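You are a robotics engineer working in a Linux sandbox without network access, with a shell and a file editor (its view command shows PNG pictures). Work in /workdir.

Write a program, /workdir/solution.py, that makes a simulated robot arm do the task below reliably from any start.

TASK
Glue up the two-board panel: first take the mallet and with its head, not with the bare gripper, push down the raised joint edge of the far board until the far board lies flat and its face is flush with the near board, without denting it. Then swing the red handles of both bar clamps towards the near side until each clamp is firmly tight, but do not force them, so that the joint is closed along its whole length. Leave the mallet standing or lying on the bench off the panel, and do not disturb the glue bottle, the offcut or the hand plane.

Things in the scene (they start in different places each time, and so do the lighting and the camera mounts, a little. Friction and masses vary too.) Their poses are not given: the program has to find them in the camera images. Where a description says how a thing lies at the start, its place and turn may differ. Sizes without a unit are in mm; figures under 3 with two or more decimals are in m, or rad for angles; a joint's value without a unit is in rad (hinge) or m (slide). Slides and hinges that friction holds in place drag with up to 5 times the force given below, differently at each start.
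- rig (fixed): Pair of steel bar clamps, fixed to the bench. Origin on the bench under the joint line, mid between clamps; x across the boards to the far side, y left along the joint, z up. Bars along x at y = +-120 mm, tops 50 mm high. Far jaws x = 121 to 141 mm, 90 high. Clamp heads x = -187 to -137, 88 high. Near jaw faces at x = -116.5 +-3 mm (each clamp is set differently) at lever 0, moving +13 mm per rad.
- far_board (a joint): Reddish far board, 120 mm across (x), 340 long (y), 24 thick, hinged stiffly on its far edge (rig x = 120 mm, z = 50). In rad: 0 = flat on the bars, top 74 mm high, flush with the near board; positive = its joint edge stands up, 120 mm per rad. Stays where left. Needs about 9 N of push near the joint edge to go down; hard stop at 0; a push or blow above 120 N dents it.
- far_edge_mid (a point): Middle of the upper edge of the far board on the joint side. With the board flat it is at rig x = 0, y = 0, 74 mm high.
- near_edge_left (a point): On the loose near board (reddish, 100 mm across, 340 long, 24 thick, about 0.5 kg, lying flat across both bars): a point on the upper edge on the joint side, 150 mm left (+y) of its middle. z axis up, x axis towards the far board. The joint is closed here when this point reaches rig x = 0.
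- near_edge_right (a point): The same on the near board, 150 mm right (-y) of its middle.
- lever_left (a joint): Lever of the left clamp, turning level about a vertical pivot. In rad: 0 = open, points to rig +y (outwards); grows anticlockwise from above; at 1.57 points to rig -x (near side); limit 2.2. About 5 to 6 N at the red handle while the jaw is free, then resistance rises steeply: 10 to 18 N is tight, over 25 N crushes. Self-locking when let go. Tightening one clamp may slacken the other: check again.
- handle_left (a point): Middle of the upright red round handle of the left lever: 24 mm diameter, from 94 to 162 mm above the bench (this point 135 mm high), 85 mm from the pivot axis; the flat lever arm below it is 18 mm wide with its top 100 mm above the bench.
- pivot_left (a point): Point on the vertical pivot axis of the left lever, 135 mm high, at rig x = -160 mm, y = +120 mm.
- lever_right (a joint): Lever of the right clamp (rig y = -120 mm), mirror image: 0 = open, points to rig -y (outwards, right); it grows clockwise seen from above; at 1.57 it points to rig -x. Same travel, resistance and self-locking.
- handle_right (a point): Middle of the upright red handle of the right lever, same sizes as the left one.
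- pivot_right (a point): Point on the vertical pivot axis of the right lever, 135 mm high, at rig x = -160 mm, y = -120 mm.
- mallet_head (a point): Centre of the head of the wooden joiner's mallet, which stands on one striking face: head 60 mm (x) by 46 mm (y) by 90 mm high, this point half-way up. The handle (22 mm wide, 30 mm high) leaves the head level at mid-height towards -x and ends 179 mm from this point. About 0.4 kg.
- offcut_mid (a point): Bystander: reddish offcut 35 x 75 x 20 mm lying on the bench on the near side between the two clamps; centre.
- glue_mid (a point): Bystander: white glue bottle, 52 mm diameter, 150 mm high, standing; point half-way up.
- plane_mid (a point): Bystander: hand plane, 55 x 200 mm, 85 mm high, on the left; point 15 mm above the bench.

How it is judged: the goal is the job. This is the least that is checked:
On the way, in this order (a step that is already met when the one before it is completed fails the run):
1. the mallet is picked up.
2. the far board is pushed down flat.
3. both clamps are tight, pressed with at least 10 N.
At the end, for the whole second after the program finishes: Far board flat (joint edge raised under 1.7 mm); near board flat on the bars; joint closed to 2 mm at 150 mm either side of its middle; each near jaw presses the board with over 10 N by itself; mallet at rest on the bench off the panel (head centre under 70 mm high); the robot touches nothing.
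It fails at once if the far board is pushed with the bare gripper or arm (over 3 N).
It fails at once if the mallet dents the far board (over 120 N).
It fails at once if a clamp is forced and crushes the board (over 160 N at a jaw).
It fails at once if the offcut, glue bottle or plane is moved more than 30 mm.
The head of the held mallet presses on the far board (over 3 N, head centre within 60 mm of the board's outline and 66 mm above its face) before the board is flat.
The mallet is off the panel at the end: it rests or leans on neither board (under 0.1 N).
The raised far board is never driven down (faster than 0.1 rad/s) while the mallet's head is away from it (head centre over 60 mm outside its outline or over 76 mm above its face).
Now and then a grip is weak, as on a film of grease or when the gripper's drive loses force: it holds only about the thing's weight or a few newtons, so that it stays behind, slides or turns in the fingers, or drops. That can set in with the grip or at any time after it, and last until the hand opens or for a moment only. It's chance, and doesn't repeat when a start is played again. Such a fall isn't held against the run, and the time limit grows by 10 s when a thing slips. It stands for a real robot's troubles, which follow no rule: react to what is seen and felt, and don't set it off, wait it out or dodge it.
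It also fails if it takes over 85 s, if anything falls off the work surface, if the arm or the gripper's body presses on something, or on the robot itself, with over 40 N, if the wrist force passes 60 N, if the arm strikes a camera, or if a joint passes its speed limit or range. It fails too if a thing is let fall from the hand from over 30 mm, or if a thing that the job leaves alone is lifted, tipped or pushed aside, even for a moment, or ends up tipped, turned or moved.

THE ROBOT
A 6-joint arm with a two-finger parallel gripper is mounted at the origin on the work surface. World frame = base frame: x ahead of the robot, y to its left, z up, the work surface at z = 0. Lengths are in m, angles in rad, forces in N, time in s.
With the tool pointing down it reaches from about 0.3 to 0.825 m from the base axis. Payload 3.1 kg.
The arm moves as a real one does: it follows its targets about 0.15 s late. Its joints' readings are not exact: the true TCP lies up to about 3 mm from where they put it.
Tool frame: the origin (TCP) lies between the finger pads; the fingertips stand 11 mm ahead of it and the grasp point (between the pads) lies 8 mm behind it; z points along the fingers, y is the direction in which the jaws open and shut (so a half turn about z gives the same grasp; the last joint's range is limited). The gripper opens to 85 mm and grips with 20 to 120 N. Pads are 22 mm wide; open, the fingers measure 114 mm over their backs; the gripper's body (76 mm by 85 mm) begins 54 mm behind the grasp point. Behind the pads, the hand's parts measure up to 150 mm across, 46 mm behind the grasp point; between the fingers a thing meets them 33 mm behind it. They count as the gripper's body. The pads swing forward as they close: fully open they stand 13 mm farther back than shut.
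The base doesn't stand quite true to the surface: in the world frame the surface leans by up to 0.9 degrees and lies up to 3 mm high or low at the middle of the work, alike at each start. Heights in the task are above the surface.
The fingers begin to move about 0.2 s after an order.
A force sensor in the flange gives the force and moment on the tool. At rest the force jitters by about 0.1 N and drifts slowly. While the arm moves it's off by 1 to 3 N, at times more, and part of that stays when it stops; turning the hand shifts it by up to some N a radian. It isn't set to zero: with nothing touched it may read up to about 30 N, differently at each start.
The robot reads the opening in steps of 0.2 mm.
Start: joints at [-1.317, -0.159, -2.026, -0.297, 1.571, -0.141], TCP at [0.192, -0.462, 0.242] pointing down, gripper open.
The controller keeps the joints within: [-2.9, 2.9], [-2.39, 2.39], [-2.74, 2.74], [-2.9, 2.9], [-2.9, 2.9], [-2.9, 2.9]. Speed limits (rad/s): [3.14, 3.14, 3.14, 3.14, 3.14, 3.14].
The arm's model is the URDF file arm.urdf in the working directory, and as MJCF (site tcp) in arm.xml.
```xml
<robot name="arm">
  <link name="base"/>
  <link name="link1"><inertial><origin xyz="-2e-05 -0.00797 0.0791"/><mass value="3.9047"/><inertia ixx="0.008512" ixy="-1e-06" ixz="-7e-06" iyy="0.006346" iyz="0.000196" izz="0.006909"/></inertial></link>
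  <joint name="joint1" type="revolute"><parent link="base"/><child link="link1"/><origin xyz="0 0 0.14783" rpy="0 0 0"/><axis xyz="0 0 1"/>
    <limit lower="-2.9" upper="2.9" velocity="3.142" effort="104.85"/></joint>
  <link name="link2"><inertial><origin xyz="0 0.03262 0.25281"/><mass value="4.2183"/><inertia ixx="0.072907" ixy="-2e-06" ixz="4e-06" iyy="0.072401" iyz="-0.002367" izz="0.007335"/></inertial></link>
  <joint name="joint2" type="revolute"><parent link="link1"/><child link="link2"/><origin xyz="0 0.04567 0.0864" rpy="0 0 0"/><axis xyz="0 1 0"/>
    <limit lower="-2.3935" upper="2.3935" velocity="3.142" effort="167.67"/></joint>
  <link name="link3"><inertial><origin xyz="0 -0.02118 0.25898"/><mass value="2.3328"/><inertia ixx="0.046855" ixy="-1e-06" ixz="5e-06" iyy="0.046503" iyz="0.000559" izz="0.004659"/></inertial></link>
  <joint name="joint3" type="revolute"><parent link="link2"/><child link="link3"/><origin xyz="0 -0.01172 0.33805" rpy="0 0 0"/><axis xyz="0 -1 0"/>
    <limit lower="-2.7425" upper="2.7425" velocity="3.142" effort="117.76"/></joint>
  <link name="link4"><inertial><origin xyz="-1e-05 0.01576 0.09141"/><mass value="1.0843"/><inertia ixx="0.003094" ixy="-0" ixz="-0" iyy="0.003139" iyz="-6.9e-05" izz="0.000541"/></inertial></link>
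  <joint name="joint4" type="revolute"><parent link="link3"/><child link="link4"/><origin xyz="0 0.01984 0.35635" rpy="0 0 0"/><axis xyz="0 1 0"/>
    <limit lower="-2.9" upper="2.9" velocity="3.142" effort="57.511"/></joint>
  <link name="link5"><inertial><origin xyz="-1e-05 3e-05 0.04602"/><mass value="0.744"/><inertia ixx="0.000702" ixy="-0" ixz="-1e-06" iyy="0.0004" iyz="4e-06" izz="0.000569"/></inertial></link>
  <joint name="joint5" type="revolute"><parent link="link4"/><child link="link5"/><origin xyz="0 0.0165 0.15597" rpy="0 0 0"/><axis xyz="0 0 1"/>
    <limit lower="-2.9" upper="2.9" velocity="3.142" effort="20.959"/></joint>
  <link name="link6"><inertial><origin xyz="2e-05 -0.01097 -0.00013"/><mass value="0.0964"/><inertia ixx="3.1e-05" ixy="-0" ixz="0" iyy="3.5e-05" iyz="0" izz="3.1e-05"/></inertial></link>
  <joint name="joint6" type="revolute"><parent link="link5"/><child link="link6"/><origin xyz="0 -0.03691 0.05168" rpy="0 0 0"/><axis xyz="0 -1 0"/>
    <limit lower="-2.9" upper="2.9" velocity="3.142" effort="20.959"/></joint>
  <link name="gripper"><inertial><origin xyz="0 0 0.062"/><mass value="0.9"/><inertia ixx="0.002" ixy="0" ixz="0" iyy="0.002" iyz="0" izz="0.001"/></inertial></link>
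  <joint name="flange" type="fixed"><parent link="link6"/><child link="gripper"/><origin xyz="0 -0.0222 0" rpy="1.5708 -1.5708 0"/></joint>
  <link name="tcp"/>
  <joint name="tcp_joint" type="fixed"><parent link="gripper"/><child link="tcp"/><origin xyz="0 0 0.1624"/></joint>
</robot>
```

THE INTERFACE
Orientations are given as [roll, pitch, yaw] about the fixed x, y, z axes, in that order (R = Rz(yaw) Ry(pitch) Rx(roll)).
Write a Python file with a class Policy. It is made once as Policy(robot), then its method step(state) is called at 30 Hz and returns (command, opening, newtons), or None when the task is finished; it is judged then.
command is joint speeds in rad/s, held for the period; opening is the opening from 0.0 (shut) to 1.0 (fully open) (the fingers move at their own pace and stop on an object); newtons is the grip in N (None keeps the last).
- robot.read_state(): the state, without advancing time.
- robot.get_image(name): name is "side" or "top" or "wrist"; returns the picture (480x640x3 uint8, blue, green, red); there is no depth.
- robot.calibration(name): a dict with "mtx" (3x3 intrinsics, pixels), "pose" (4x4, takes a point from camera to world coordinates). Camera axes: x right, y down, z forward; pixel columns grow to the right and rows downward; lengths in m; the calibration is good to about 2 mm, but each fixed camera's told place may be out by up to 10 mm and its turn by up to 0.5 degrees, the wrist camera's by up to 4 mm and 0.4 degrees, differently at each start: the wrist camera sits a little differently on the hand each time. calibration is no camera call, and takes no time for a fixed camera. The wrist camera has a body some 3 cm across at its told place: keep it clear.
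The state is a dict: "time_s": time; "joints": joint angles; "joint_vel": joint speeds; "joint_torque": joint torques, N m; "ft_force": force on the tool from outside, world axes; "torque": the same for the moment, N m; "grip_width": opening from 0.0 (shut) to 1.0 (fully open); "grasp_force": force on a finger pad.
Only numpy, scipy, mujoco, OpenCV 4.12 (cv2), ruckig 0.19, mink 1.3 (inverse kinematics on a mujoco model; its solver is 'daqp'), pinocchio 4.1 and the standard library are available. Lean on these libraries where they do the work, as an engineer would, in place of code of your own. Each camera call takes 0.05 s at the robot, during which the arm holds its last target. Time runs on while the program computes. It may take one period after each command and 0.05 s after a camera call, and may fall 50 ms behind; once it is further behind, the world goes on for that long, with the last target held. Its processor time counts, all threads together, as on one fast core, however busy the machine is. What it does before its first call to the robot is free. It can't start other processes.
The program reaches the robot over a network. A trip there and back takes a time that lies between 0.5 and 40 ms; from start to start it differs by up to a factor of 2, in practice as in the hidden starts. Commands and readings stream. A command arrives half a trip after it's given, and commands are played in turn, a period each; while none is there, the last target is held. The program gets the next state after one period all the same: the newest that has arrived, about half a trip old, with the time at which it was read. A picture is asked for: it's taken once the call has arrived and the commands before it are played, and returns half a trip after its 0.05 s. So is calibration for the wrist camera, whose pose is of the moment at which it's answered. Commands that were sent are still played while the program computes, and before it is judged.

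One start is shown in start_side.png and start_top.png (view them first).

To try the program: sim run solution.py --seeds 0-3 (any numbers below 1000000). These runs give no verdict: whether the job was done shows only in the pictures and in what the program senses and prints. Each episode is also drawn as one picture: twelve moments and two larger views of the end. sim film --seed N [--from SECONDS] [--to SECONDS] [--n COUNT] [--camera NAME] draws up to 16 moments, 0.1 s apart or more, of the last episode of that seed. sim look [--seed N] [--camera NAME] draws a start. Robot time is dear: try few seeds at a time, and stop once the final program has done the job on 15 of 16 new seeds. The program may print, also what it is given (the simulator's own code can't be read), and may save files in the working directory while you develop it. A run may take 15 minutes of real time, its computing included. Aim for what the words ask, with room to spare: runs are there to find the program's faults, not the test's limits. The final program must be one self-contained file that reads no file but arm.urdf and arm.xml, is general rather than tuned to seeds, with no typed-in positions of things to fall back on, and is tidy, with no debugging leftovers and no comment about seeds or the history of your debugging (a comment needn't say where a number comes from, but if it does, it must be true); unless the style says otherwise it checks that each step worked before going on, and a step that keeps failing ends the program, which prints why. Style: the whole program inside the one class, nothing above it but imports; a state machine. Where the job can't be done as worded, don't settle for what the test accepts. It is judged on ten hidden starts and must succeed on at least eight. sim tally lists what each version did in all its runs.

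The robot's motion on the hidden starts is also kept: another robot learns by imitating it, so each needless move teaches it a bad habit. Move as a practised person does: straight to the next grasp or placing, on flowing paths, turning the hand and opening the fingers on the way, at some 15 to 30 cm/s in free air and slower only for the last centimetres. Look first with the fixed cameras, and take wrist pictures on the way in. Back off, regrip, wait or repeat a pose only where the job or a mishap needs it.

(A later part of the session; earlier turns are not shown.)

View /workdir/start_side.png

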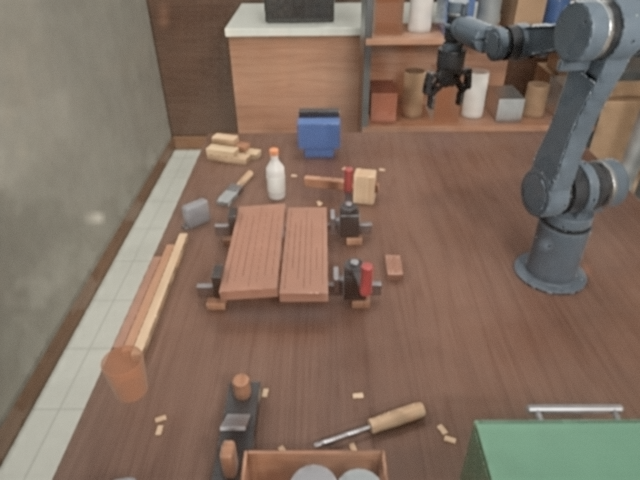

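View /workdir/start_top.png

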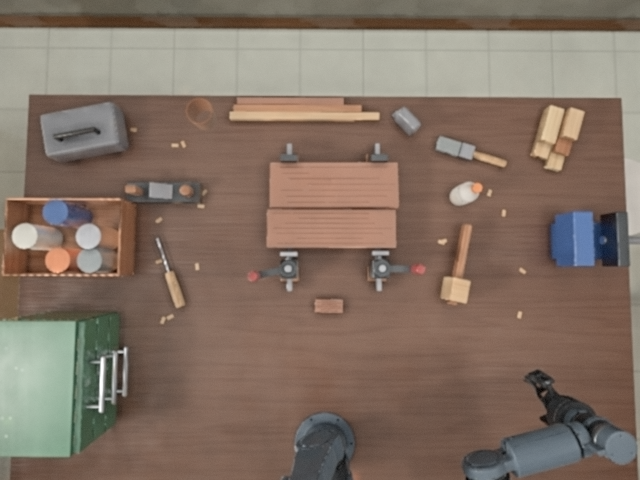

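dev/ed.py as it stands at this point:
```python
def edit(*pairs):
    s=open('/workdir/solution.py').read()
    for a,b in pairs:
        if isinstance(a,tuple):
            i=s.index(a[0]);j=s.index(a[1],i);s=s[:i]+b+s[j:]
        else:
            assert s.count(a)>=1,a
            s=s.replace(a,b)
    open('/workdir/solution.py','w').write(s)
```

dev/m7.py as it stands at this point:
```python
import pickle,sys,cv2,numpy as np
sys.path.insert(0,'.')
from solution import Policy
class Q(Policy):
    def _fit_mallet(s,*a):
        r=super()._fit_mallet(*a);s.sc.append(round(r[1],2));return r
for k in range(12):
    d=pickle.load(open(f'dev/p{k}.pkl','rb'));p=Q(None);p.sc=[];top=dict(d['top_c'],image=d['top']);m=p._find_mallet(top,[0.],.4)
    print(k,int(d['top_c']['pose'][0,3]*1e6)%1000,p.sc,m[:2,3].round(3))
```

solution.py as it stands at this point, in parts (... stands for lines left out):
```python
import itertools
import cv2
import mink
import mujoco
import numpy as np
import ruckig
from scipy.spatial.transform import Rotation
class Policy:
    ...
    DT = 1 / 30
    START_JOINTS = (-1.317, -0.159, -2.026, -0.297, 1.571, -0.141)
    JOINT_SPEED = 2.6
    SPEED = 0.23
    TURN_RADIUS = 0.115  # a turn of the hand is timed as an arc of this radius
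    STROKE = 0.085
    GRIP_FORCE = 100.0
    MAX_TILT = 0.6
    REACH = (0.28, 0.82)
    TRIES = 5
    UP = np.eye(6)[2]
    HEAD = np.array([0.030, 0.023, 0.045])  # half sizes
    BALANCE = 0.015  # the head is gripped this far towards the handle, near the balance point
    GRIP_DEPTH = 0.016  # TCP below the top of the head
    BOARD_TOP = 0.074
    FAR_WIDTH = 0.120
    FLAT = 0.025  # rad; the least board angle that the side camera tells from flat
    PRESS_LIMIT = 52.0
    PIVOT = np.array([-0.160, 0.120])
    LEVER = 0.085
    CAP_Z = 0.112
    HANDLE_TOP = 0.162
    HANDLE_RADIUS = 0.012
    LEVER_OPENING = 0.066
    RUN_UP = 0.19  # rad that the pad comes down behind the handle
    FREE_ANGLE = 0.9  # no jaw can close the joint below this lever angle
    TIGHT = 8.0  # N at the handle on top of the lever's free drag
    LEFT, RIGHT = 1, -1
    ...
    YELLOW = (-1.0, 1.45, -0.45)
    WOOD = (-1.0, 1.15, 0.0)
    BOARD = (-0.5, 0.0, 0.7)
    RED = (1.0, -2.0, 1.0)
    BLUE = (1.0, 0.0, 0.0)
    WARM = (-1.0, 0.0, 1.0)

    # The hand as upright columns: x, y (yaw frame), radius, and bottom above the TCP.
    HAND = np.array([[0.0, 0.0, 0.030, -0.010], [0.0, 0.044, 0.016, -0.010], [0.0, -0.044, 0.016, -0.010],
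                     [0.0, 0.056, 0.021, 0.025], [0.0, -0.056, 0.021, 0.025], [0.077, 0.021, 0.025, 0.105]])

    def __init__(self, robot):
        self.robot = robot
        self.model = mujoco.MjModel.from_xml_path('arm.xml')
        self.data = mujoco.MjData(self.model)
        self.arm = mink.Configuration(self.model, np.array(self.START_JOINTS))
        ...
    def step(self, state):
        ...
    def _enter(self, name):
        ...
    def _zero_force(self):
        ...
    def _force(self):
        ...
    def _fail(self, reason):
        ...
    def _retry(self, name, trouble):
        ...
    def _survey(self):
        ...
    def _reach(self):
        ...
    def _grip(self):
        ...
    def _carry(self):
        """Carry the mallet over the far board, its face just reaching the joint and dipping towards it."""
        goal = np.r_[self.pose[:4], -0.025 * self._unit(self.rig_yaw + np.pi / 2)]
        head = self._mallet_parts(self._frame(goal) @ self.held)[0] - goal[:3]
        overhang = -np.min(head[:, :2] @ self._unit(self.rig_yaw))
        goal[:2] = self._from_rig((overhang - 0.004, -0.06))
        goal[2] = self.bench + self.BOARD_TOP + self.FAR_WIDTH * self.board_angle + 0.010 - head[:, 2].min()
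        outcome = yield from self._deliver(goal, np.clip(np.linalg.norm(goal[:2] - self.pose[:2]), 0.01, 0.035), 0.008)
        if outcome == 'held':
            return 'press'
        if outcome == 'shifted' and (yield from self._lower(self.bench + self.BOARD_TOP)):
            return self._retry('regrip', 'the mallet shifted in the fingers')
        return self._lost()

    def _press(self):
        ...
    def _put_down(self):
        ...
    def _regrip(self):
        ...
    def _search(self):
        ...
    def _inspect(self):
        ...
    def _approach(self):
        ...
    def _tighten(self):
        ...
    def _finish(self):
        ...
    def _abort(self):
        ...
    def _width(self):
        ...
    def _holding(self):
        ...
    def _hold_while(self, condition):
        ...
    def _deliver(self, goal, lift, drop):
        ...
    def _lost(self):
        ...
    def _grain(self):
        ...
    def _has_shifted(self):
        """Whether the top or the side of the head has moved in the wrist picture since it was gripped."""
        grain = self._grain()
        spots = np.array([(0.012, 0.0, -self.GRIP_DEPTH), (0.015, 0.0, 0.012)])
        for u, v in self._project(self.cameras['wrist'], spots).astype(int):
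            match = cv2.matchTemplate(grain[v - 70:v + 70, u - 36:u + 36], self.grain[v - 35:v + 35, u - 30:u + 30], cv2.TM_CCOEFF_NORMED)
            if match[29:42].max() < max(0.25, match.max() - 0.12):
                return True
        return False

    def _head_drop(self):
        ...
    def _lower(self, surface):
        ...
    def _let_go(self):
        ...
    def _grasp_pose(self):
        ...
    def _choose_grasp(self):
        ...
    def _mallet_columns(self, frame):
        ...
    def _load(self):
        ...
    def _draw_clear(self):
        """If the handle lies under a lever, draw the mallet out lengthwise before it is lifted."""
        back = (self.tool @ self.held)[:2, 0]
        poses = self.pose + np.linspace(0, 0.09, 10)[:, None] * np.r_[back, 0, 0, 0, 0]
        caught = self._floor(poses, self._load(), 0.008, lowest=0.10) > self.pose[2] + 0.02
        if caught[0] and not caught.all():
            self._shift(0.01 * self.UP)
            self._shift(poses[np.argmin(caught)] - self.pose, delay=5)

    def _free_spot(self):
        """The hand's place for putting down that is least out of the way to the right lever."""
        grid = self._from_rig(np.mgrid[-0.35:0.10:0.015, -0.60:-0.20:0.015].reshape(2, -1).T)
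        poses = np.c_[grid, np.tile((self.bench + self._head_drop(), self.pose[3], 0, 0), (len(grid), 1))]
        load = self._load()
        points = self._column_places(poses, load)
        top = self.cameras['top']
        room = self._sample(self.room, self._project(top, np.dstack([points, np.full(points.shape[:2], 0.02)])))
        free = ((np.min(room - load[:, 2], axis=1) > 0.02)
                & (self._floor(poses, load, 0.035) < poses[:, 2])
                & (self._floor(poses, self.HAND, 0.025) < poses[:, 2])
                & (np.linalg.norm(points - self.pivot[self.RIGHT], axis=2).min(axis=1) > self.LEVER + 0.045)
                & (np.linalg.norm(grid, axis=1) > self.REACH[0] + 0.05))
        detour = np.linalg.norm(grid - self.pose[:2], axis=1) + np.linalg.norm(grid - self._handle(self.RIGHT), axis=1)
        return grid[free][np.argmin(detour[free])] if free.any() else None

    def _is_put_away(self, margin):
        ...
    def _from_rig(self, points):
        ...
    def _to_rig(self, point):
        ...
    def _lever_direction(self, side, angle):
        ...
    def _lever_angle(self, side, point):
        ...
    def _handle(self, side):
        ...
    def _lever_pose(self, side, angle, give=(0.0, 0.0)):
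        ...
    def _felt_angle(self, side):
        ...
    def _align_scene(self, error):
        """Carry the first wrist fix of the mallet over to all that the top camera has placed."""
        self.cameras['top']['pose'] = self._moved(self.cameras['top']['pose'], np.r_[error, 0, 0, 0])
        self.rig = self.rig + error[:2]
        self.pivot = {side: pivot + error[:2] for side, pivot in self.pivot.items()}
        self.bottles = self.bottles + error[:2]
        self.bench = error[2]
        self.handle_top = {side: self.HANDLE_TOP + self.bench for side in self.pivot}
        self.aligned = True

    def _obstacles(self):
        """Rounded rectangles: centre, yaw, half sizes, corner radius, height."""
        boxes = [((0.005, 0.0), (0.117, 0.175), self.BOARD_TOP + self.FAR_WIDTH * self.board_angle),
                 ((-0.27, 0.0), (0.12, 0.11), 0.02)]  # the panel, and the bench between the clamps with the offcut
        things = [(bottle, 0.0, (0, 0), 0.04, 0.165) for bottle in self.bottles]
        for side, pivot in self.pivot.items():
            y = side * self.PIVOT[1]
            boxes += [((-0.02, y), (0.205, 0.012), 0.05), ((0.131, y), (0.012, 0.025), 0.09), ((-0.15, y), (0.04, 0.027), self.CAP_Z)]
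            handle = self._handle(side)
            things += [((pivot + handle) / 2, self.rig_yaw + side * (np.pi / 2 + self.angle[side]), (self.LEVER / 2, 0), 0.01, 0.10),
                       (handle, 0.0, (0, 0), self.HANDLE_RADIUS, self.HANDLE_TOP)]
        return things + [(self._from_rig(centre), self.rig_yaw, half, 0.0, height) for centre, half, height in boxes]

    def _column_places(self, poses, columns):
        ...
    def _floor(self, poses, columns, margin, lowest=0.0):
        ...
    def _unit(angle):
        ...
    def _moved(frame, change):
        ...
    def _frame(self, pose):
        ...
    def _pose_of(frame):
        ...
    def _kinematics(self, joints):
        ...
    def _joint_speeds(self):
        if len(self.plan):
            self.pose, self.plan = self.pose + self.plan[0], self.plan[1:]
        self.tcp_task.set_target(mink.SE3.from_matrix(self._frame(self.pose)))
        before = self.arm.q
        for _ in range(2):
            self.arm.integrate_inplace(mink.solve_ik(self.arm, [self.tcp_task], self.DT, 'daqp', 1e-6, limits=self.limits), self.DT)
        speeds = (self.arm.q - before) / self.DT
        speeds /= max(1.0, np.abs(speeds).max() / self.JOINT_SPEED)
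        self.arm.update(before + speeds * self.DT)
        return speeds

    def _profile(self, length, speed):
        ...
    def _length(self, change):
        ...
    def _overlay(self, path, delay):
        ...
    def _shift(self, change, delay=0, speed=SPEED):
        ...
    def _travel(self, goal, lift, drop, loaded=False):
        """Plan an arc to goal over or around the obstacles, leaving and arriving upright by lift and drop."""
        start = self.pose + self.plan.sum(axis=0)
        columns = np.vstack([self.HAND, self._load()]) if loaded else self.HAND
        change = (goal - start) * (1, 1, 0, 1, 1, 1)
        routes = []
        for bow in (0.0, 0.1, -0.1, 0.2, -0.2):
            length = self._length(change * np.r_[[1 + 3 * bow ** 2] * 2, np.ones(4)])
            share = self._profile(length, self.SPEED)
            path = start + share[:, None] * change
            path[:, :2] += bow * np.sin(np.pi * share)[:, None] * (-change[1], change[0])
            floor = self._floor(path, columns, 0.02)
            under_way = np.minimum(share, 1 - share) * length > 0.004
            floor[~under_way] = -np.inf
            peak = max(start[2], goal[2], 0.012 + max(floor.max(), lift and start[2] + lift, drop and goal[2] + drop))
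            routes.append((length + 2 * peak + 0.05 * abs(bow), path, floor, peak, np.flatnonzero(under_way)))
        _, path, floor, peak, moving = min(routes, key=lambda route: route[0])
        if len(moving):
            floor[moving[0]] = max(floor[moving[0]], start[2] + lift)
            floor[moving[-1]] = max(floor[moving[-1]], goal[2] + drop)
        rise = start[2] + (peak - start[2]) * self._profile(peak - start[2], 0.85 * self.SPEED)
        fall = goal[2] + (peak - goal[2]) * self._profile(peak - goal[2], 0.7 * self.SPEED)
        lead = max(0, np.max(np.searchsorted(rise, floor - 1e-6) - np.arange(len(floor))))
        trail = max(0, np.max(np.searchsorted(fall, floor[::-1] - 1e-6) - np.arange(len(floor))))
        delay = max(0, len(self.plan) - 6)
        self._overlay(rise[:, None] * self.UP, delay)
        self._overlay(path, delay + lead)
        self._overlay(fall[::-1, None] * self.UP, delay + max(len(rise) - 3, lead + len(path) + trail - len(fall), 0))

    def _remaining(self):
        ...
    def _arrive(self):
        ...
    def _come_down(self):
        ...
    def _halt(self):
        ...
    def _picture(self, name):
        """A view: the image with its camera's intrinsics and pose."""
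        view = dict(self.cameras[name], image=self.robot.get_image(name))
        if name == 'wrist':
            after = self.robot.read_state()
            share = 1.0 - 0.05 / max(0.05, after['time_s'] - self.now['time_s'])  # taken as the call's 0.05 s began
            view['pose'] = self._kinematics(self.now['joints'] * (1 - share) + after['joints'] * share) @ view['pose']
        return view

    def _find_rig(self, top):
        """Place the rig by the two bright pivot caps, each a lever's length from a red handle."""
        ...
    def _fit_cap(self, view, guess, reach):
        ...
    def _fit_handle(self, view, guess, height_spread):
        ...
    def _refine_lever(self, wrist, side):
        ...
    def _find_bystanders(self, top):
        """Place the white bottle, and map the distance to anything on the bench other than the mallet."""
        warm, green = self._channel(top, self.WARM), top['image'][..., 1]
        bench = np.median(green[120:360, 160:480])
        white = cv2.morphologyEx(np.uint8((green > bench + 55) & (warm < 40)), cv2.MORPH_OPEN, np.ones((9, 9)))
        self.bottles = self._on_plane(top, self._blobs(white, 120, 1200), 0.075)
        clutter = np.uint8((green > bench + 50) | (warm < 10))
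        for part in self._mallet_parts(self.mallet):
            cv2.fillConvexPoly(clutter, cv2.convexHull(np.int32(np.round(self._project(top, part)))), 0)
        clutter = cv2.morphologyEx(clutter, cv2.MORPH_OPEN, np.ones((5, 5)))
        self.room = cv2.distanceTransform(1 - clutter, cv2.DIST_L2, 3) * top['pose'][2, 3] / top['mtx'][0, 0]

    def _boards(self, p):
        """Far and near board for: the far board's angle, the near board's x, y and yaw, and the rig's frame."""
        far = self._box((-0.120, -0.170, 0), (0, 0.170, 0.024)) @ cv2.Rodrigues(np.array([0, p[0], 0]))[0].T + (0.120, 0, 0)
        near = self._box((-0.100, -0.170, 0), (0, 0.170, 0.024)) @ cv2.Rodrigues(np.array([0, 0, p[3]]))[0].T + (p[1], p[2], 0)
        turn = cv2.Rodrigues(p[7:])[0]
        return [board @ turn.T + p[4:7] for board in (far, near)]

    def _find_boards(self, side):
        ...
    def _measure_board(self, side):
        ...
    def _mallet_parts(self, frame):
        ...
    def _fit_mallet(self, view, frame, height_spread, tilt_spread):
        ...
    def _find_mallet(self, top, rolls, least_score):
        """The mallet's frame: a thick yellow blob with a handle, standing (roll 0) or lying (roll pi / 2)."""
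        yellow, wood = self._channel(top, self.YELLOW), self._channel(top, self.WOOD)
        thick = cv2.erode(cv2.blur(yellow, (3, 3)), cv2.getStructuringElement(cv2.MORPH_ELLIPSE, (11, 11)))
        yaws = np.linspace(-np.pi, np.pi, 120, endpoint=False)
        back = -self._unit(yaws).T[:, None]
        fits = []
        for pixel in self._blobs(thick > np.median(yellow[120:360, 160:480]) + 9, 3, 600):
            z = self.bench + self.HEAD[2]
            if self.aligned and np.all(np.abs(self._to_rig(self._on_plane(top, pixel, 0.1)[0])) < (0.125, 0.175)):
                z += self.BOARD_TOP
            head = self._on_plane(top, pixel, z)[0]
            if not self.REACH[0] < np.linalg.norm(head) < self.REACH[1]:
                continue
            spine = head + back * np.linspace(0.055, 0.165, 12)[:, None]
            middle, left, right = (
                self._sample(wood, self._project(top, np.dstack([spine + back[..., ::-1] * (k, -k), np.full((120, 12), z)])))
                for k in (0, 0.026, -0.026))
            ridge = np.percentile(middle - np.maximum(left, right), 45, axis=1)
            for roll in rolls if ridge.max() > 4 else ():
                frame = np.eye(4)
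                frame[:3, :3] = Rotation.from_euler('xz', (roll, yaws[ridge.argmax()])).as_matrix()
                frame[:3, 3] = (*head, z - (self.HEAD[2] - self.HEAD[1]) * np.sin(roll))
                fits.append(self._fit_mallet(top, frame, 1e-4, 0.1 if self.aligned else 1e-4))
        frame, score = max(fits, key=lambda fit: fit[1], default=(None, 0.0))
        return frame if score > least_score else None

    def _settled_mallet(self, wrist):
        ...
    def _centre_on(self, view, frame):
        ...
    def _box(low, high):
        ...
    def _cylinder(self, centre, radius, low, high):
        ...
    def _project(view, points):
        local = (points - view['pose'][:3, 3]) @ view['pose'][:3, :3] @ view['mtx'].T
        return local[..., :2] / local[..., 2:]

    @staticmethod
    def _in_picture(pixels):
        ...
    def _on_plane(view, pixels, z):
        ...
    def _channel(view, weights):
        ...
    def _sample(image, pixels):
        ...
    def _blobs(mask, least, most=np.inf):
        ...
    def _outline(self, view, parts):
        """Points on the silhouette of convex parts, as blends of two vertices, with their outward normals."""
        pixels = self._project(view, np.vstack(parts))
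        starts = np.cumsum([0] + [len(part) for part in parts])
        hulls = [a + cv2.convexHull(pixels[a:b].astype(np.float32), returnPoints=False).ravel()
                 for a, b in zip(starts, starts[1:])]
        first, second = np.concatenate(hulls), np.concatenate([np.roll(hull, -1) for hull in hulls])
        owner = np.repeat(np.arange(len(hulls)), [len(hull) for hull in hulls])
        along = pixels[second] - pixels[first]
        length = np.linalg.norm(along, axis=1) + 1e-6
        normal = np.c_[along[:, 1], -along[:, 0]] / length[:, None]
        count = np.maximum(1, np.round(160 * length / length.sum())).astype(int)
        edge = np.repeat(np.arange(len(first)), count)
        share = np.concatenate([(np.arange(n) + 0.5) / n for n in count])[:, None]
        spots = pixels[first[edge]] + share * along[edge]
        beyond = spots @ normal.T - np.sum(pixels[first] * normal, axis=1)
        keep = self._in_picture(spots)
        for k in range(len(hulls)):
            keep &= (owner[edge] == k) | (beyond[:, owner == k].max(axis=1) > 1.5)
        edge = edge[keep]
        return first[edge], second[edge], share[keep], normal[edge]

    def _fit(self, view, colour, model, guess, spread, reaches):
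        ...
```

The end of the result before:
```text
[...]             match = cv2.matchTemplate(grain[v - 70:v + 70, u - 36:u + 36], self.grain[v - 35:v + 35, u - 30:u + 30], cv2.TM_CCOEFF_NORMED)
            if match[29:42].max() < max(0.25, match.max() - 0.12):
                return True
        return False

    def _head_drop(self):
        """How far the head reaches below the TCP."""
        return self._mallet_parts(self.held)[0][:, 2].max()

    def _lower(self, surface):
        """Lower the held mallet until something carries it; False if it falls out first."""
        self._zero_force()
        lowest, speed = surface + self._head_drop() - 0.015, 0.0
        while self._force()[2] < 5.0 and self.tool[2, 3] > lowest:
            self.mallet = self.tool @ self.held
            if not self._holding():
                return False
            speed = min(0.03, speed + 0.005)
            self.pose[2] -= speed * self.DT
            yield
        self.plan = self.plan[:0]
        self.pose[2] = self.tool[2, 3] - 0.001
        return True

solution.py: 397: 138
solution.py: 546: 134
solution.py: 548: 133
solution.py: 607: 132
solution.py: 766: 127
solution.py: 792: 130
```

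```bash
cd /workdir; python3 - <<'E'
import sys;sys.path.insert(0,'dev')
from ed import edit
edit(
("            match = cv2.matchTemplate(grain[v - 70:v + 70, u - 36:u + 36], self.grain[v - 35:v + 35, u - 30:u + 30], cv2.TM_CCOEFF_NORMED)\n            if match[29:42].max() < max(0.25, match.max() - 0.12):",
"""            patch = self.grain[v - 35:v + 35, u - 30:u + 30]
            match = cv2.matchTemplate(grain[v - 70:v + 70, u - 36:u + 36], patch, cv2.TM_CCOEFF_NORMED)
            in_place = match[35 - 6:35 + 7].max()
            if in_place < max(0.25, match.max() - 0.12):"""),
("        outcome = yield from self._deliver(goal, np.clip(np.linalg.norm(goal[:2] - self.pose[:2]), 0.01, 0.035), 0.008)\n",
"        lift = np.clip(np.linalg.norm(goal[:2] - self.pose[:2]), 0.01, 0.035)\n        outcome = yield from self._deliver(goal, lift, 0.008)\n"),
(("            boxes += [((-0.02, y)","        return things +"),'''            boxes += [((-0.02, y), (0.205, 0.012), 0.05),  # bar
                      ((0.131, y), (0.012, 0.025), 0.09),  # far jaw
                      ((-0.15, y), (0.04, 0.027), self.CAP_Z)]  # clamp head
            handle, heading = self._handle(side), self.rig_yaw + side * (np.pi / 2 + self.angle[side])
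            things += [((pivot + handle) / 2, heading, (self.LEVER / 2, 0), 0.01, 0.10),  # lever arm
                       (handle, 0.0, (0, 0), self.HANDLE_RADIUS, self.HANDLE_TOP)]
'''),
("self.FAR_WIDTH * self.board_angle),\n                 ((-0.27, 0.0), (0.12, 0.11), 0.02)]  # the panel, and the bench between the clamps with the offcut","self.FAR_WIDTH * self.board_angle),  # panel\n                 ((-0.27, 0.0), (0.12, 0.11), 0.02)]  # the bench between the clamps, where the offcut lies"),
("            self.arm.integrate_inplace(mink.solve_ik(self.arm, [self.tcp_task], self.DT, 'daqp', 1e-6, limits=self.limits), self.DT)","            velocity = mink.solve_ik(self.arm, [self.tcp_task], self.DT, 'daqp', 1e-6, limits=self.limits)\n            self.arm.integrate_inplace(velocity, self.DT)"),
(("        far = self._box((-0.120","        turn = cv2.Rodrigues(p[7:])"),'''        raised, skewed = cv2.Rodrigues(np.array([0, p[0], 0]))[0], cv2.Rodrigues(np.array([0, 0, p[3]]))[0]
        far = self._box((-self.FAR_WIDTH, -0.170, 0), (0, 0.170, 0.024)) @ raised.T + (self.FAR_WIDTH, 0, 0)
        near = self._box((-0.100, -0.170, 0), (0, 0.170, 0.024)) @ skewed.T + (p[1], p[2], 0)
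'''),
(("            middle, left, right = (","            ridge ="),'''            lines = (np.dstack([spine + back[..., ::-1] * (k, -k), np.full((120, 12), z)]) for k in (0, 0.026, -0.026))
            middle, left, right = (self._sample(wood, self._project(top, line)) for line in lines)
'''),
("            peak = max(start[2], goal[2], 0.012 + max(floor.max(), lift and start[2] + lift, drop and goal[2] + drop))\n",
"""            # Peaking a little over what must be cleared lets the rise and the fall blend into the level move.
            clear = max(floor.max(), start[2] + lift if lift else 0.0, goal[2] + drop if drop else 0.0)
            peak = max(start[2], goal[2], clear + 0.012)
"""),
)
E
for s in $(seq 100 139); do f=$(sim look --seed $s --camera top | awk '{print $2}'); mv $f dev/look_$s.png; done
cat > dev/m8.py <<'E'
import pickle,sys,cv2,numpy as np
sys.path.insert(0,'.')
from solution import Policy
np.set_printoptions(precision=2,suppress=True,linewidth=190)
D=[pickle.load(open(f'dev/p{k}.pkl','rb')) for k in range(12)]
from scipy.spatial.transform import Rotation as R
pose=np.mean([d['top_c']['pose'] for d in D],0);pose[:3,:3]=R.from_matrix(pose[:3,:3]).as_matrix()
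class Q(Policy):
    def _fit_mallet(s,*a):
        r=super()._fit_mallet(*a);s.sc.append(r[1]);return r
out=[]
for k in range(100,140):
    p=Q(None);p.sc=[];im=cv2.imread(f'dev/look_{k}.png');top=dict(mtx=D[0]['top_c']['mtx'],pose=pose,image=im.copy());p.cameras={'top':top}
    p.mallet=p._find_mallet(top,[0.],.4);ok=p._find_rig(top)
    if p.mallet is None or not ok: print(k,'FAIL',p.sc,ok);out.append(im[80:380,160:580]);continue
    p._find_bystanders(top);p.board_angle=.08;p._align_scene(np.zeros(3));p._choose_grasp()
    p.pose=p._grasp_pose();g=p.pose.copy();p.tool=p._frame(p.pose);p.held=np.linalg.inv(p.tool)@p.mallet;p._draw_clear();dc=p.plan.sum(0)[:2];p.plan=p.plan[:0]
    p.now=dict(grasp_force=100,grip_width=.8);next(p._carry())
    path=p.pose+np.cumsum(p.plan,0);p.pose=path[-1];p.plan=p.plan[:0];p.tool=p._frame(p.pose);next(p._put_down());path2=p.pose+np.cumsum(p.plan,0)
    print(k,np.array(p.sc),np.array(list(p.angle.values())),'yaw',round(g[3],2),p.grasp_width,'d',np.linalg.norm(g[:2]-p._handle(-1)).round(3),'draw',dc,'bottles',sum(np.linalg.norm(b-(.68,-.37))<.12 for b in p.bottles),[b for b in p.bottles if np.linalg.norm(b)<.65])
    for pa,c in((path,(0,255,0)),(path2,(0,255,255))):cv2.polylines(im,[np.int32(p._project(top,np.c_[pa[:,:2],np.full(len(pa),.1)]))],False,c)
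    for part in p._mallet_parts(p._frame(path2[-1])@p.held):cv2.polylines(im,[cv2.convexHull(np.int32(p._project(top,part)))],True,(0,255,255))
    for b in p.bottles: cv2.circle(im,np.int32(p._project(top,np.r_[b,.075])),3,(255,0,0),-1)
    out.append(im[80:380,160:580])
cv2.imwrite('dev/a.png',cv2.resize(np.vstack([np.hstack(out[i*5:i*5+5]) for i in range(8)]),None,fx=.8,fy=.8,interpolation=cv2.INTER_AREA))
E
python3 dev/m8.py
```

View /workdir/dev/a.png

```text
100 [0.65] [0.02 0.09] yaw 0.85 0.046 d 0.103 draw [0. 0.] bottles 1 [array([0.03, 0.5 ])]
101 [0.8  0.11] [0.17 0.25] yaw 0.16 0.046 d 0.282 draw [0. 0.] bottles 1 [array([0.44, 0.47])]
102 [0.87] [0.07 0.19] yaw 0.89 0.046 d 0.19 draw [0. 0.] bottles 1 []
103 [0.92 0.12] [0.06 0.02] yaw 0.49 0.046 d 0.252 draw [0. 0.] bottles 1 []
104 [1.] [0.24 0.25] yaw 1.52 0.046 d 0.449 draw [0. 0.] bottles 1 []
105 [0.9] [0.05 0.11] yaw -1.09 0.046 d 0.239 draw [0. 0.] bottles 1 []
106 [0.67] [0.18 0.1 ] yaw -0.2 0.06 d 0.221 draw [0. 0.] bottles 3 []
107 [0.72] [0.22 0.04] yaw -1.33 0.06 d 0.084 draw [0. 0.] bottles 2 []
108 [0.29 0.71] [0.16 0.22] yaw -0.89 0.046 d 0.285 draw [0. 0.] bottles 2 []
109 [0.75] [0.22 0.16] yaw 1.18 0.046 d 0.139 draw [0. 0.] bottles 1 []
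110 [1.] [0.   0.07] yaw 1.55 0.046 d 0.425 draw [0. 0.] bottles 1 []
111 [0.75] [0.02 0.09] yaw -0.79 0.046 d 0.152 draw [0. 0.] bottles 1 []
112 [0.12 1.  ] [0.12 0.13] yaw 1.64 0.046 d 0.33 draw [0. 0.] bottles 2 []
113 [0.73] [0.07 0.15] yaw -0.58 0.046 d 0.201 draw [0. 0.] bottles 1 []
114 [1.] [0.27 0.06] yaw 1.29 0.046 d 0.171 draw [0. 0.] bottles 2 []
115 [0.98] [0.   0.14] yaw 1.36 0.046 d 0.158 draw [0. 0.] bottles 1 []
116 [0.85] [0.12 0.25] yaw -0.76 0.046 d 0.206 draw [0. 0.] bottles 1 []
117 [0.93] [0.11 0.06] yaw 0.27 0.046 d 0.118 draw [0. 0.] bottles 1 []
118 [0.91] [0.05 0.1 ] yaw -0.9 0.046 d 0.171 draw [0. 0.] bottles 1 []
119 [0.93] [0.11 0.11] yaw 1.62 0.046 d 0.428 draw [0. 0.] bottles 3 []
120 [0.71] [0.15 0.1 ] yaw 0.74 0.046 d 0.221 draw [0. 0.] bottles 2 []
121 [0.68] [0.1 0.2] yaw -0.06 0.046 d 0.241 draw [0. 0.] bottles 1 []
122 [0.7] [0.18 0.24] yaw -1.11 0.046 d 0.267 draw [0. 0.] bottles 1 []
123 [0.9] [0.23 0.08] yaw 1.38 0.046 d 0.177 draw [0. 0.] bottles 1 []
124 [0.87] [0.17 0.15] yaw -0.37 0.046 d 0.185 draw [0. 0.] bottles 1 []
125 [0.81] [0.22 0.01] yaw -0.48 0.046 d 0.265 draw [0. 0.] bottles 2 []
126 [0.62] [0.1  0.23] yaw 0.95 0.046 d 0.165 draw [0. 0.] bottles 1 [array([0.24, 0.36]), array([0.17, 0.4 ])]
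127 [0.71] [0.19 0.05] yaw -0.53 0.06 d 0.289 draw [0.03 0.04] bottles 2 []
128 [0.65] [0.18 0.15] yaw -1.12 0.046 d 0.189 draw [0. 0.] bottles 1 []
129 [0.72] [0.08 0.16] yaw 0.01 0.046 d 0.128 draw [0. 0.] bottles 1 []
130 [0.33 0.78] [ 0.01 -0.01] yaw -0.93 0.046 d 0.173 draw [0. 0.] bottles 2 []
131 [1.] [0.18 0.  ] yaw 1.76 0.046 d 0.189 draw [0. 0.] bottles 1 []
132 [0.71] [0.11 0.03] yaw 0.4 0.046 d 0.152 draw [0. 0.] bottles 2 []
133 [0.73 0.22] [0.15 0.2 ] yaw 1.25 0.046 d 0.085 draw [0. 0.] bottles 1 []
134 [0.97] [0.24 0.11] yaw 1.59 0.046 d 0.186 draw [0. 0.] bottles 1 []
135 [0.72] [0.22 0.03] yaw -0.45 0.046 d 0.254 draw [0. 0.] bottles 1 []
136 [0.8  0.21] [0.23 0.06] yaw -0.96 0.046 d 0.372 draw [0. 0.] bottles 1 []
137 [0.74] [0.1  0.22] yaw -0.24 0.046 d 0.303 draw [0. 0.] bottles 1 []
138 [0.71] [-0.    0.16] yaw -0.11 0.046 d 0.213 draw [0. 0.] bottles 1 []
139 [0.28 0.58] [0.2  0.02] yaw -0.59 0.046 d 0.176 draw [0. 0.] bottles 1 []
```

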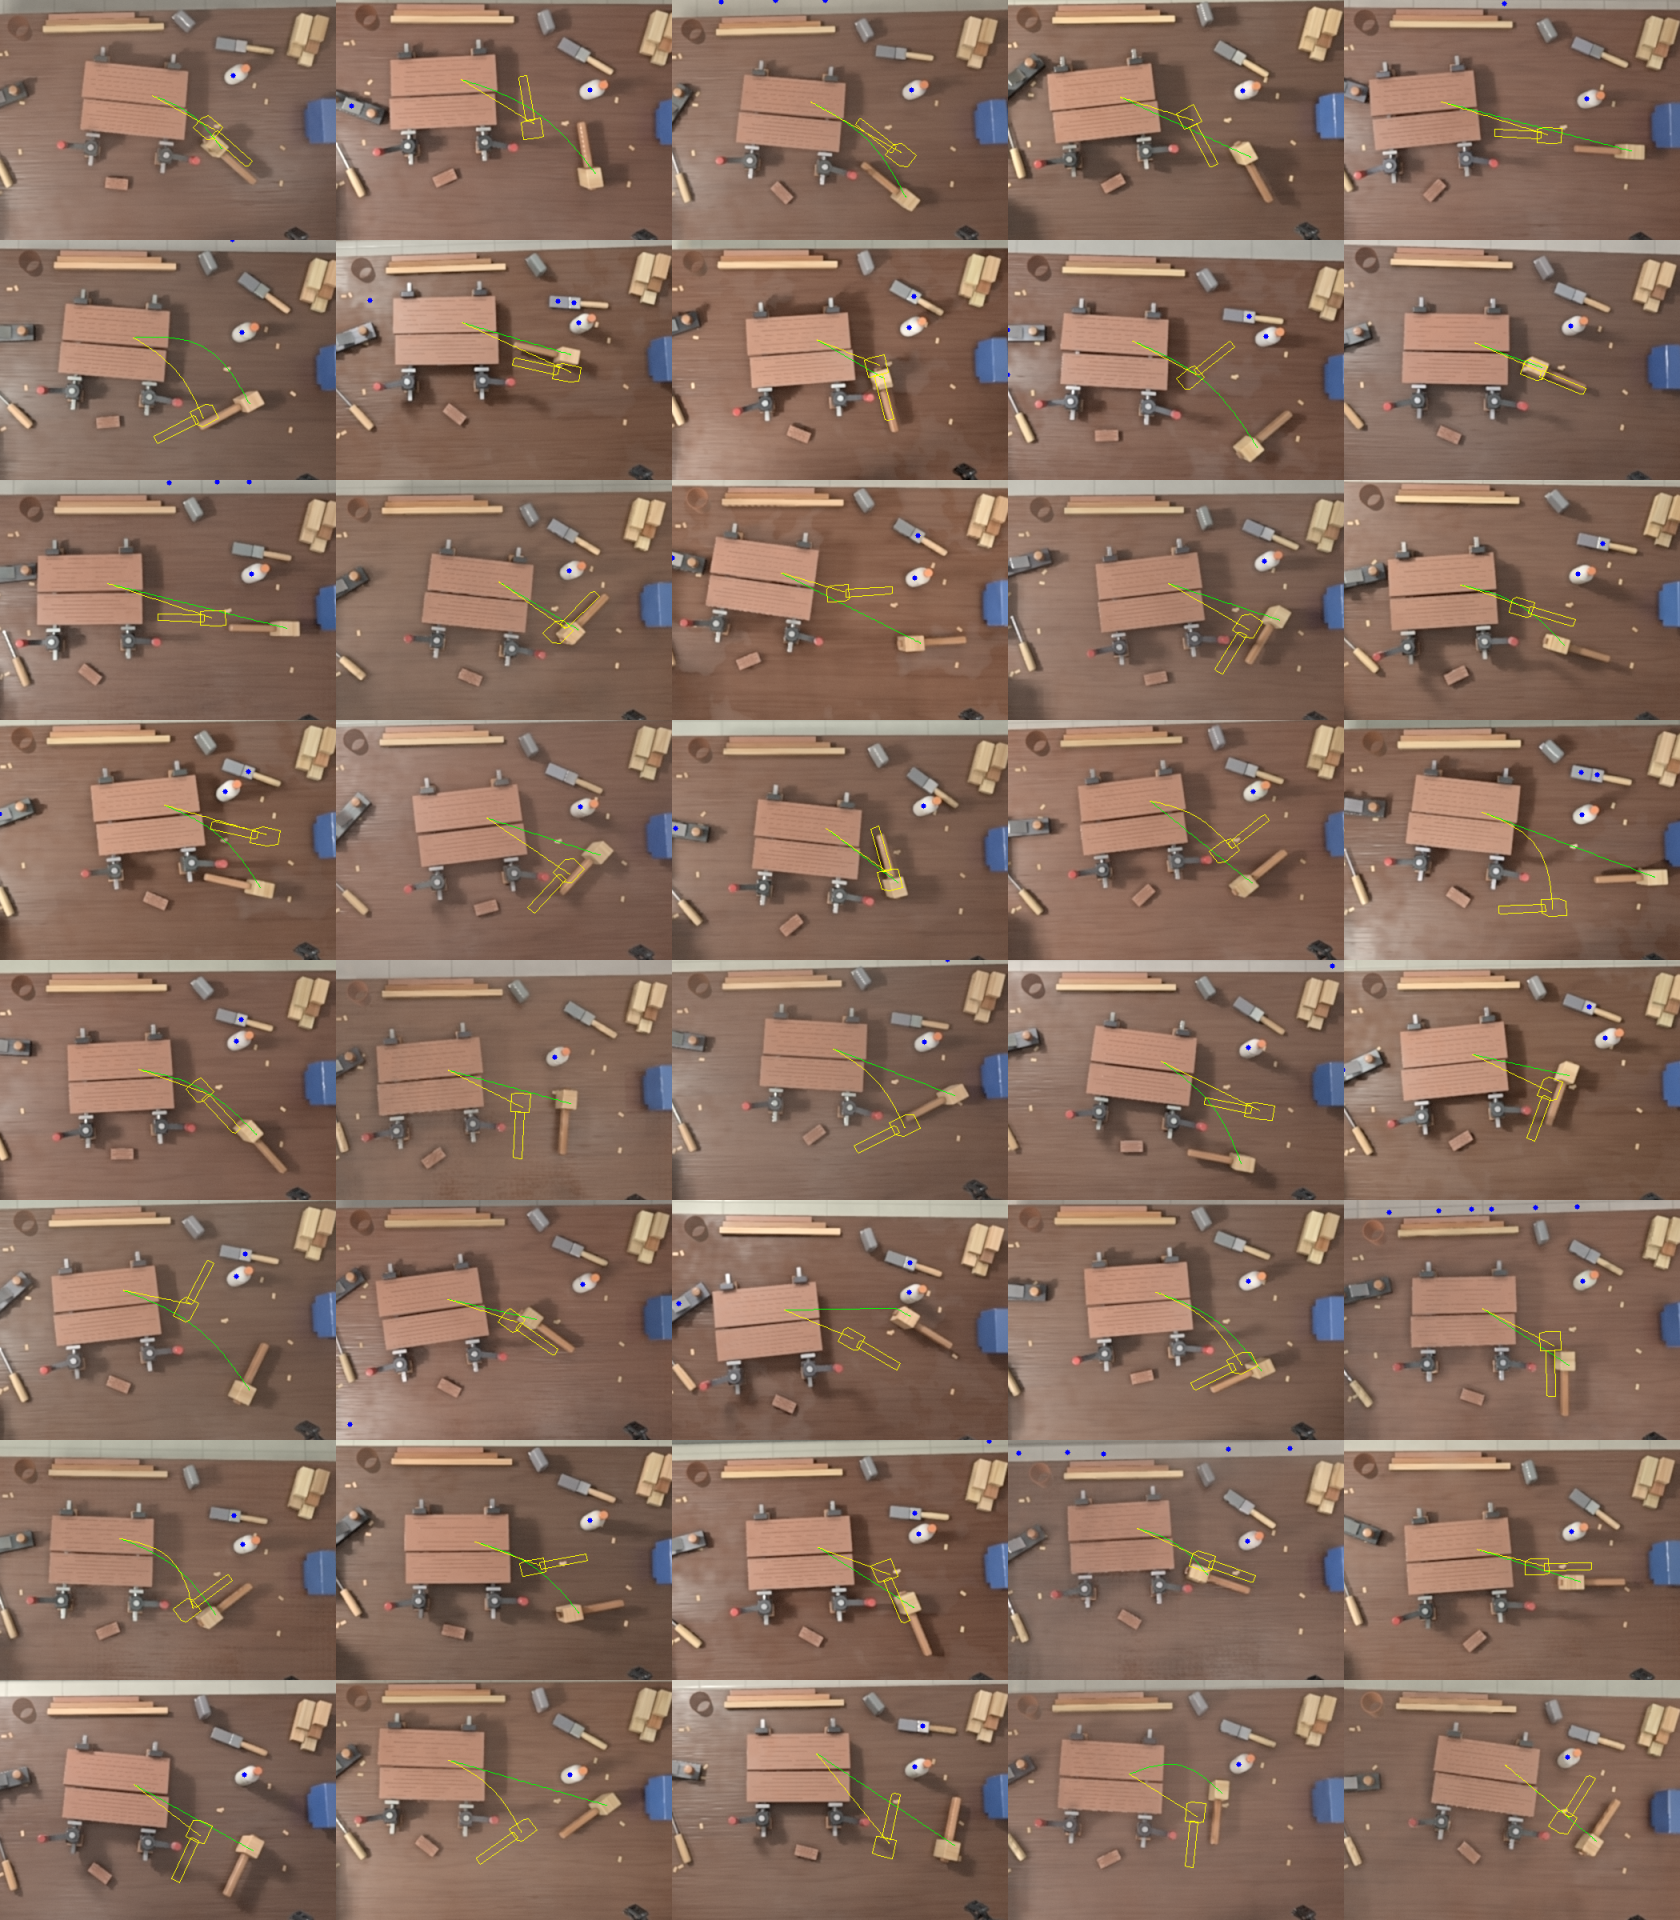

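```bash
cd /workdir; python3 - <<'E'
import sys;sys.path.insert(0,'dev')
from ed import edit
edit(
("HAND = np.array([[0.0, 0.0, 0.030, -0.010], [0.0, 0.044, 0.016, -0.010], [0.0, -0.044, 0.016, -0.010],\n                     [0.0, 0.056, 0.021, 0.025], [0.0, -0.056, 0.021, 0.025], [0.077, 0.021, 0.025, 0.105]])",
"""HAND = np.array([[0.0, 0.0, 0.015, -0.010], [0.0, 0.044, 0.016, -0.010], [0.0, -0.044, 0.016, -0.010],  # fingers
                     [0.0, 0.056, 0.021, 0.025], [0.0, -0.056, 0.021, 0.025],  # knuckles
                     [0.0, 0.0, 0.045, 0.060], [0.077, 0.021, 0.025, 0.105]])  # body, camera"""),
(("        goal[:2] = self._from_rig((overhang","        lift = np.clip"),'''        goal[2] = self.bench + self.BOARD_TOP - head[:, 2].min()
        places = np.tile(goal, (13, 1))
        places[:, :2] = self._from_rig([(overhang - 0.004, y) for y in np.linspace(-0.06, 0.12, 13)])
        # The first place along the joint where the handle will not come down on a clamp.
        goal = places[np.argmin(np.maximum(self._floor(places, self._load(), 0.012, lowest=0.089), goal[2] + 0.003))]
        goal[2] += self.FAR_WIDTH * self.board_angle + 0.010
'''),
(("        back = (self.tool @ self.held)","    def _free_spot"),'''        frame = self.tool @ self.held
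        handle = self._mallet_columns(frame)[9:, :2]
        lever = np.linspace(self.pivot[self.RIGHT], self._handle(self.RIGHT), 10)
        for pull in np.linspace(0, 0.10, 11)[:, None] * frame[:2, 0]:
            if np.linalg.norm(handle[:, None] + pull - lever, axis=2).min() > 0.036:
                break
        change = np.r_[pull, 0, 0, 0, 0]
        if pull.any() and self._floor((self.pose + change)[None], self._load(), 0.005, lowest=0.04)[0] < self.pose[2]:
            self._shift(0.01 * self.UP)
            self._shift(change, delay=5)

'''),
("If the handle lies under a lever,","If the handle lies under the right lever,"),
("(bottle, 0.0, (0, 0), 0.04, 0.165)","(bottle, 0.0, (0, 0), 0.034, 0.165)"),
("        self.bottles = self._on_plane(top, self._blobs(white, 120, 1200), 0.075)\n",
"""        blobs = self._on_plane(top, self._blobs(white, 120, 1200), 0.07)
        self.bottles = [self._fit(top, self.BLUE, lambda p: [self._cylinder(p, 0.026, 0.0, 0.105)],
                                  blob, (0.006, 0.006), (0.012, 0.006))[0]
                        for blob in blobs if np.linalg.norm(blob) < self.REACH[1] + 0.1]
"""),
("self.bottles = self.bottles + error[:2]","self.bottles = [bottle + error[:2] for bottle in self.bottles]"),
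("Place the white bottle, and","Place anything white as a bottle, and"),
(" @ view['pose']\n        return view",""" @ view['pose']
            colourless = np.uint8(self._channel(view, self.WARM) < 15)
            colourless[:300] = 0  # the hand shows only in the lower part of the picture
            view['hand'] = cv2.dilate(colourless, np.ones((9, 9)))
        return view"""),
("        for k in range(len(hulls)):","        if 'hand' in view:\n            keep &= self._sample(view['hand'], spots[None])[0] == 0\n        for k in range(len(hulls)):"),
)
E
python3 dev/m8.py | awk '/106|107|127|133|FAIL|draw \[[^0]|draw \[0.0[1-9]/'; python3 dev/off.py | grep -c carry;  cat solution.py dev/wrap.py > dev/t.py; sim run dev/t.py --seeds 107,121,127,133
```

```text
106 [0.67] [0.18 0.1 ] yaw 1.37 0.046 d 0.209 draw [0. 0.] bottles 3 []
107 [0.72] [0.22 0.04] yaw -1.33 0.06 d 0.084 draw [0. 0.] bottles 2 []
127 [0.71] [0.19 0.05] yaw -0.53 0.06 d 0.289 draw [0. 0.] bottles 2 []
133 [0.73 0.22] [0.15 0.2 ] yaw 1.25 0.046 d 0.085 draw [0. 0.] bottles 1 []
12
seed 107: ran (28.37 s, 0.15 s of it while the program computed)
  peaks (forces smoothed over 0.04 s; joint_speed as a share of its limit): {'wrist_N': 27.52, 'joint_speed': 0.64}
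  printed:
    3.6 s: the mallet slipped out of the fingers; next: regrip
    done: the far board is flat and both clamps are tight
    dev/r_825.pkl drag [6.9 6.8] [0.0] survey | fit [ 0.4916 -0.2971  0.045 ] 0.7536 | [0.0] reach | fit [ 0.4892 -0.2846  0.0412] 0.6713 | [1.7] grip | [3.0] carry | [3.6] regrip | [3.8] inspect | settled [ 0.4845 -0.2845  0.0415] [ 0. -0.  1.] | [4.0] grip | [5.9] carry | shift 0 | [8.2] press | board 0.0495 -> -0.0067 dz 0.0028 | [9.3] put_down | shift 0 | [12.3] approach | lever 1 0.0352 0.0109 [-0.0002 -0.0033] 0.1554 | [14.8] tighten | [17.6] approach | lever 1 0.2137 0.2332 [-0.0005 -0.0029] 0.1541 | [20.2] tighten | [22.5] approach | lever 1 1.2831 1.2259 [ 0.0008 -0.0009] 0.1539 | [24.9] tighten | [26.2] finish
seed 121: ran (26.38 s)
  peaks (forces smoothed over 0.04 s; joint_speed as a share of its limit): {'wrist_N': 28.88, 'joint_speed': 0.6}
  printed:
    done: the far board is flat and both clamps are tight
    dev/r_675.pkl drag [6.8 6.9] [0.0] survey | fit [ 0.5082 -0.3559  0.045 ] 0.6241 | [0.0] reach | fit [ 0.5183 -0.3474  0.0442] 0.9786 | [1.6] grip | [2.9] carry | shift 0 | [5.3] press | board 0.062 -> 0.0117 dz -0.0037 | [6.7] put_down | shift 0 | [10.1] approach | lever 1 0.2059 0.1794 [-0.0018  0.0012] 0.1552 | [12.1] tighten | [15.0] approach | lever 1 0.1103 0.1236 [-0.0056 -0.0034] 0.1557 | [17.6] tighten | [20.6] approach | lever 1 1.4947 1.4721 [ 0.0027 -0.0062] 0.1531 | [22.9] tighten | [24.2] finish
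seed 127: ran (29.02 s, 0.14 s of it while the program computed)
  peaks (forces smoothed over 0.04 s; joint_speed as a share of its limit): {'wrist_N': 27.54, 'joint_speed': 0.63}
  printed:
    3.9 s: the mallet slipped out of the fingers; next: regrip
    done: the far board is flat and both clamps are tight
    dev/r_191.pkl drag [6.7 6.9] [0.0] survey | fit [ 0.5979 -0.3602  0.045 ] 0.7164 | [0.0] reach | fit [ 0.5939 -0.3574  0.0422] 0.6875 | [2.0] grip | [3.3] carry | [3.9] regrip | [4.1] inspect | settled [ 0.5909 -0.3551  0.0387] [ 0. -0.  1.] | [4.3] grip | [6.4] carry | shift 0 | [8.9] press | board 0.0594 -> 0.0113 dz -0.0068 | [10.3] put_down | shift 0 | [13.3] approach | lever 1 0.0546 0.0546 [-0.0019 -0.0117] 0.1536 | [15.4] tighten | [17.9] approach | lever 1 0.1981 0.1966 [ 0.0007 -0.0072] 0.1546 | [20.6] tighten | [23.1] approach | lever 1 1.1921 1.1102 [0.0002 0.0015] 0.1514 | [25.6] tighten | [26.8] finish
seed 133: ran (25.85 s)
  peaks (forces smoothed over 0.04 s; joint_speed as a share of its limit): {'wrist_N': 25.64, 'joint_speed': 0.56}
  printed:
    done: the far board is flat and both clamps are tight
    dev/r_351.pkl drag [6.6 6.9] [0.0] survey | fit [ 0.5502 -0.1881  0.045 ] 0.7445 | fit [0.3621 0.4075 0.045 ] 0.2287 | [0.0] reach | fit [ 0.5438 -0.1816  0.0423] 0.9787 | [2.1] grip | [3.5] carry | shift 0 | [5.7] press | board 0.0806 -> 0.0004 dz -0.0019 | [7.2] put_down | shift 0 | [10.0] approach | lever 1 0.204 0.1972 [-0.0036 -0.0068] 0.155 | [11.7] tighten | [14.6] approach | lever 1 0.158 0.158 [-0.0051 -0.0123] 0.1557 | [17.2] tighten | [20.1] approach | lever 1 1.428 1.4277 [ 0.0035 -0.0041] 0.1539 | [22.3] tighten | [23.6] finish
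seed 107 drawn, picture: /workdir/pics/film_31_107.png
seed 121 drawn, picture: /workdir/pics/film_31_121.png
seed 127 drawn, picture: /workdir/pics/film_31_127.png
seed 133 drawn, picture: /workdir/pics/film_31_133.png
4 run
```

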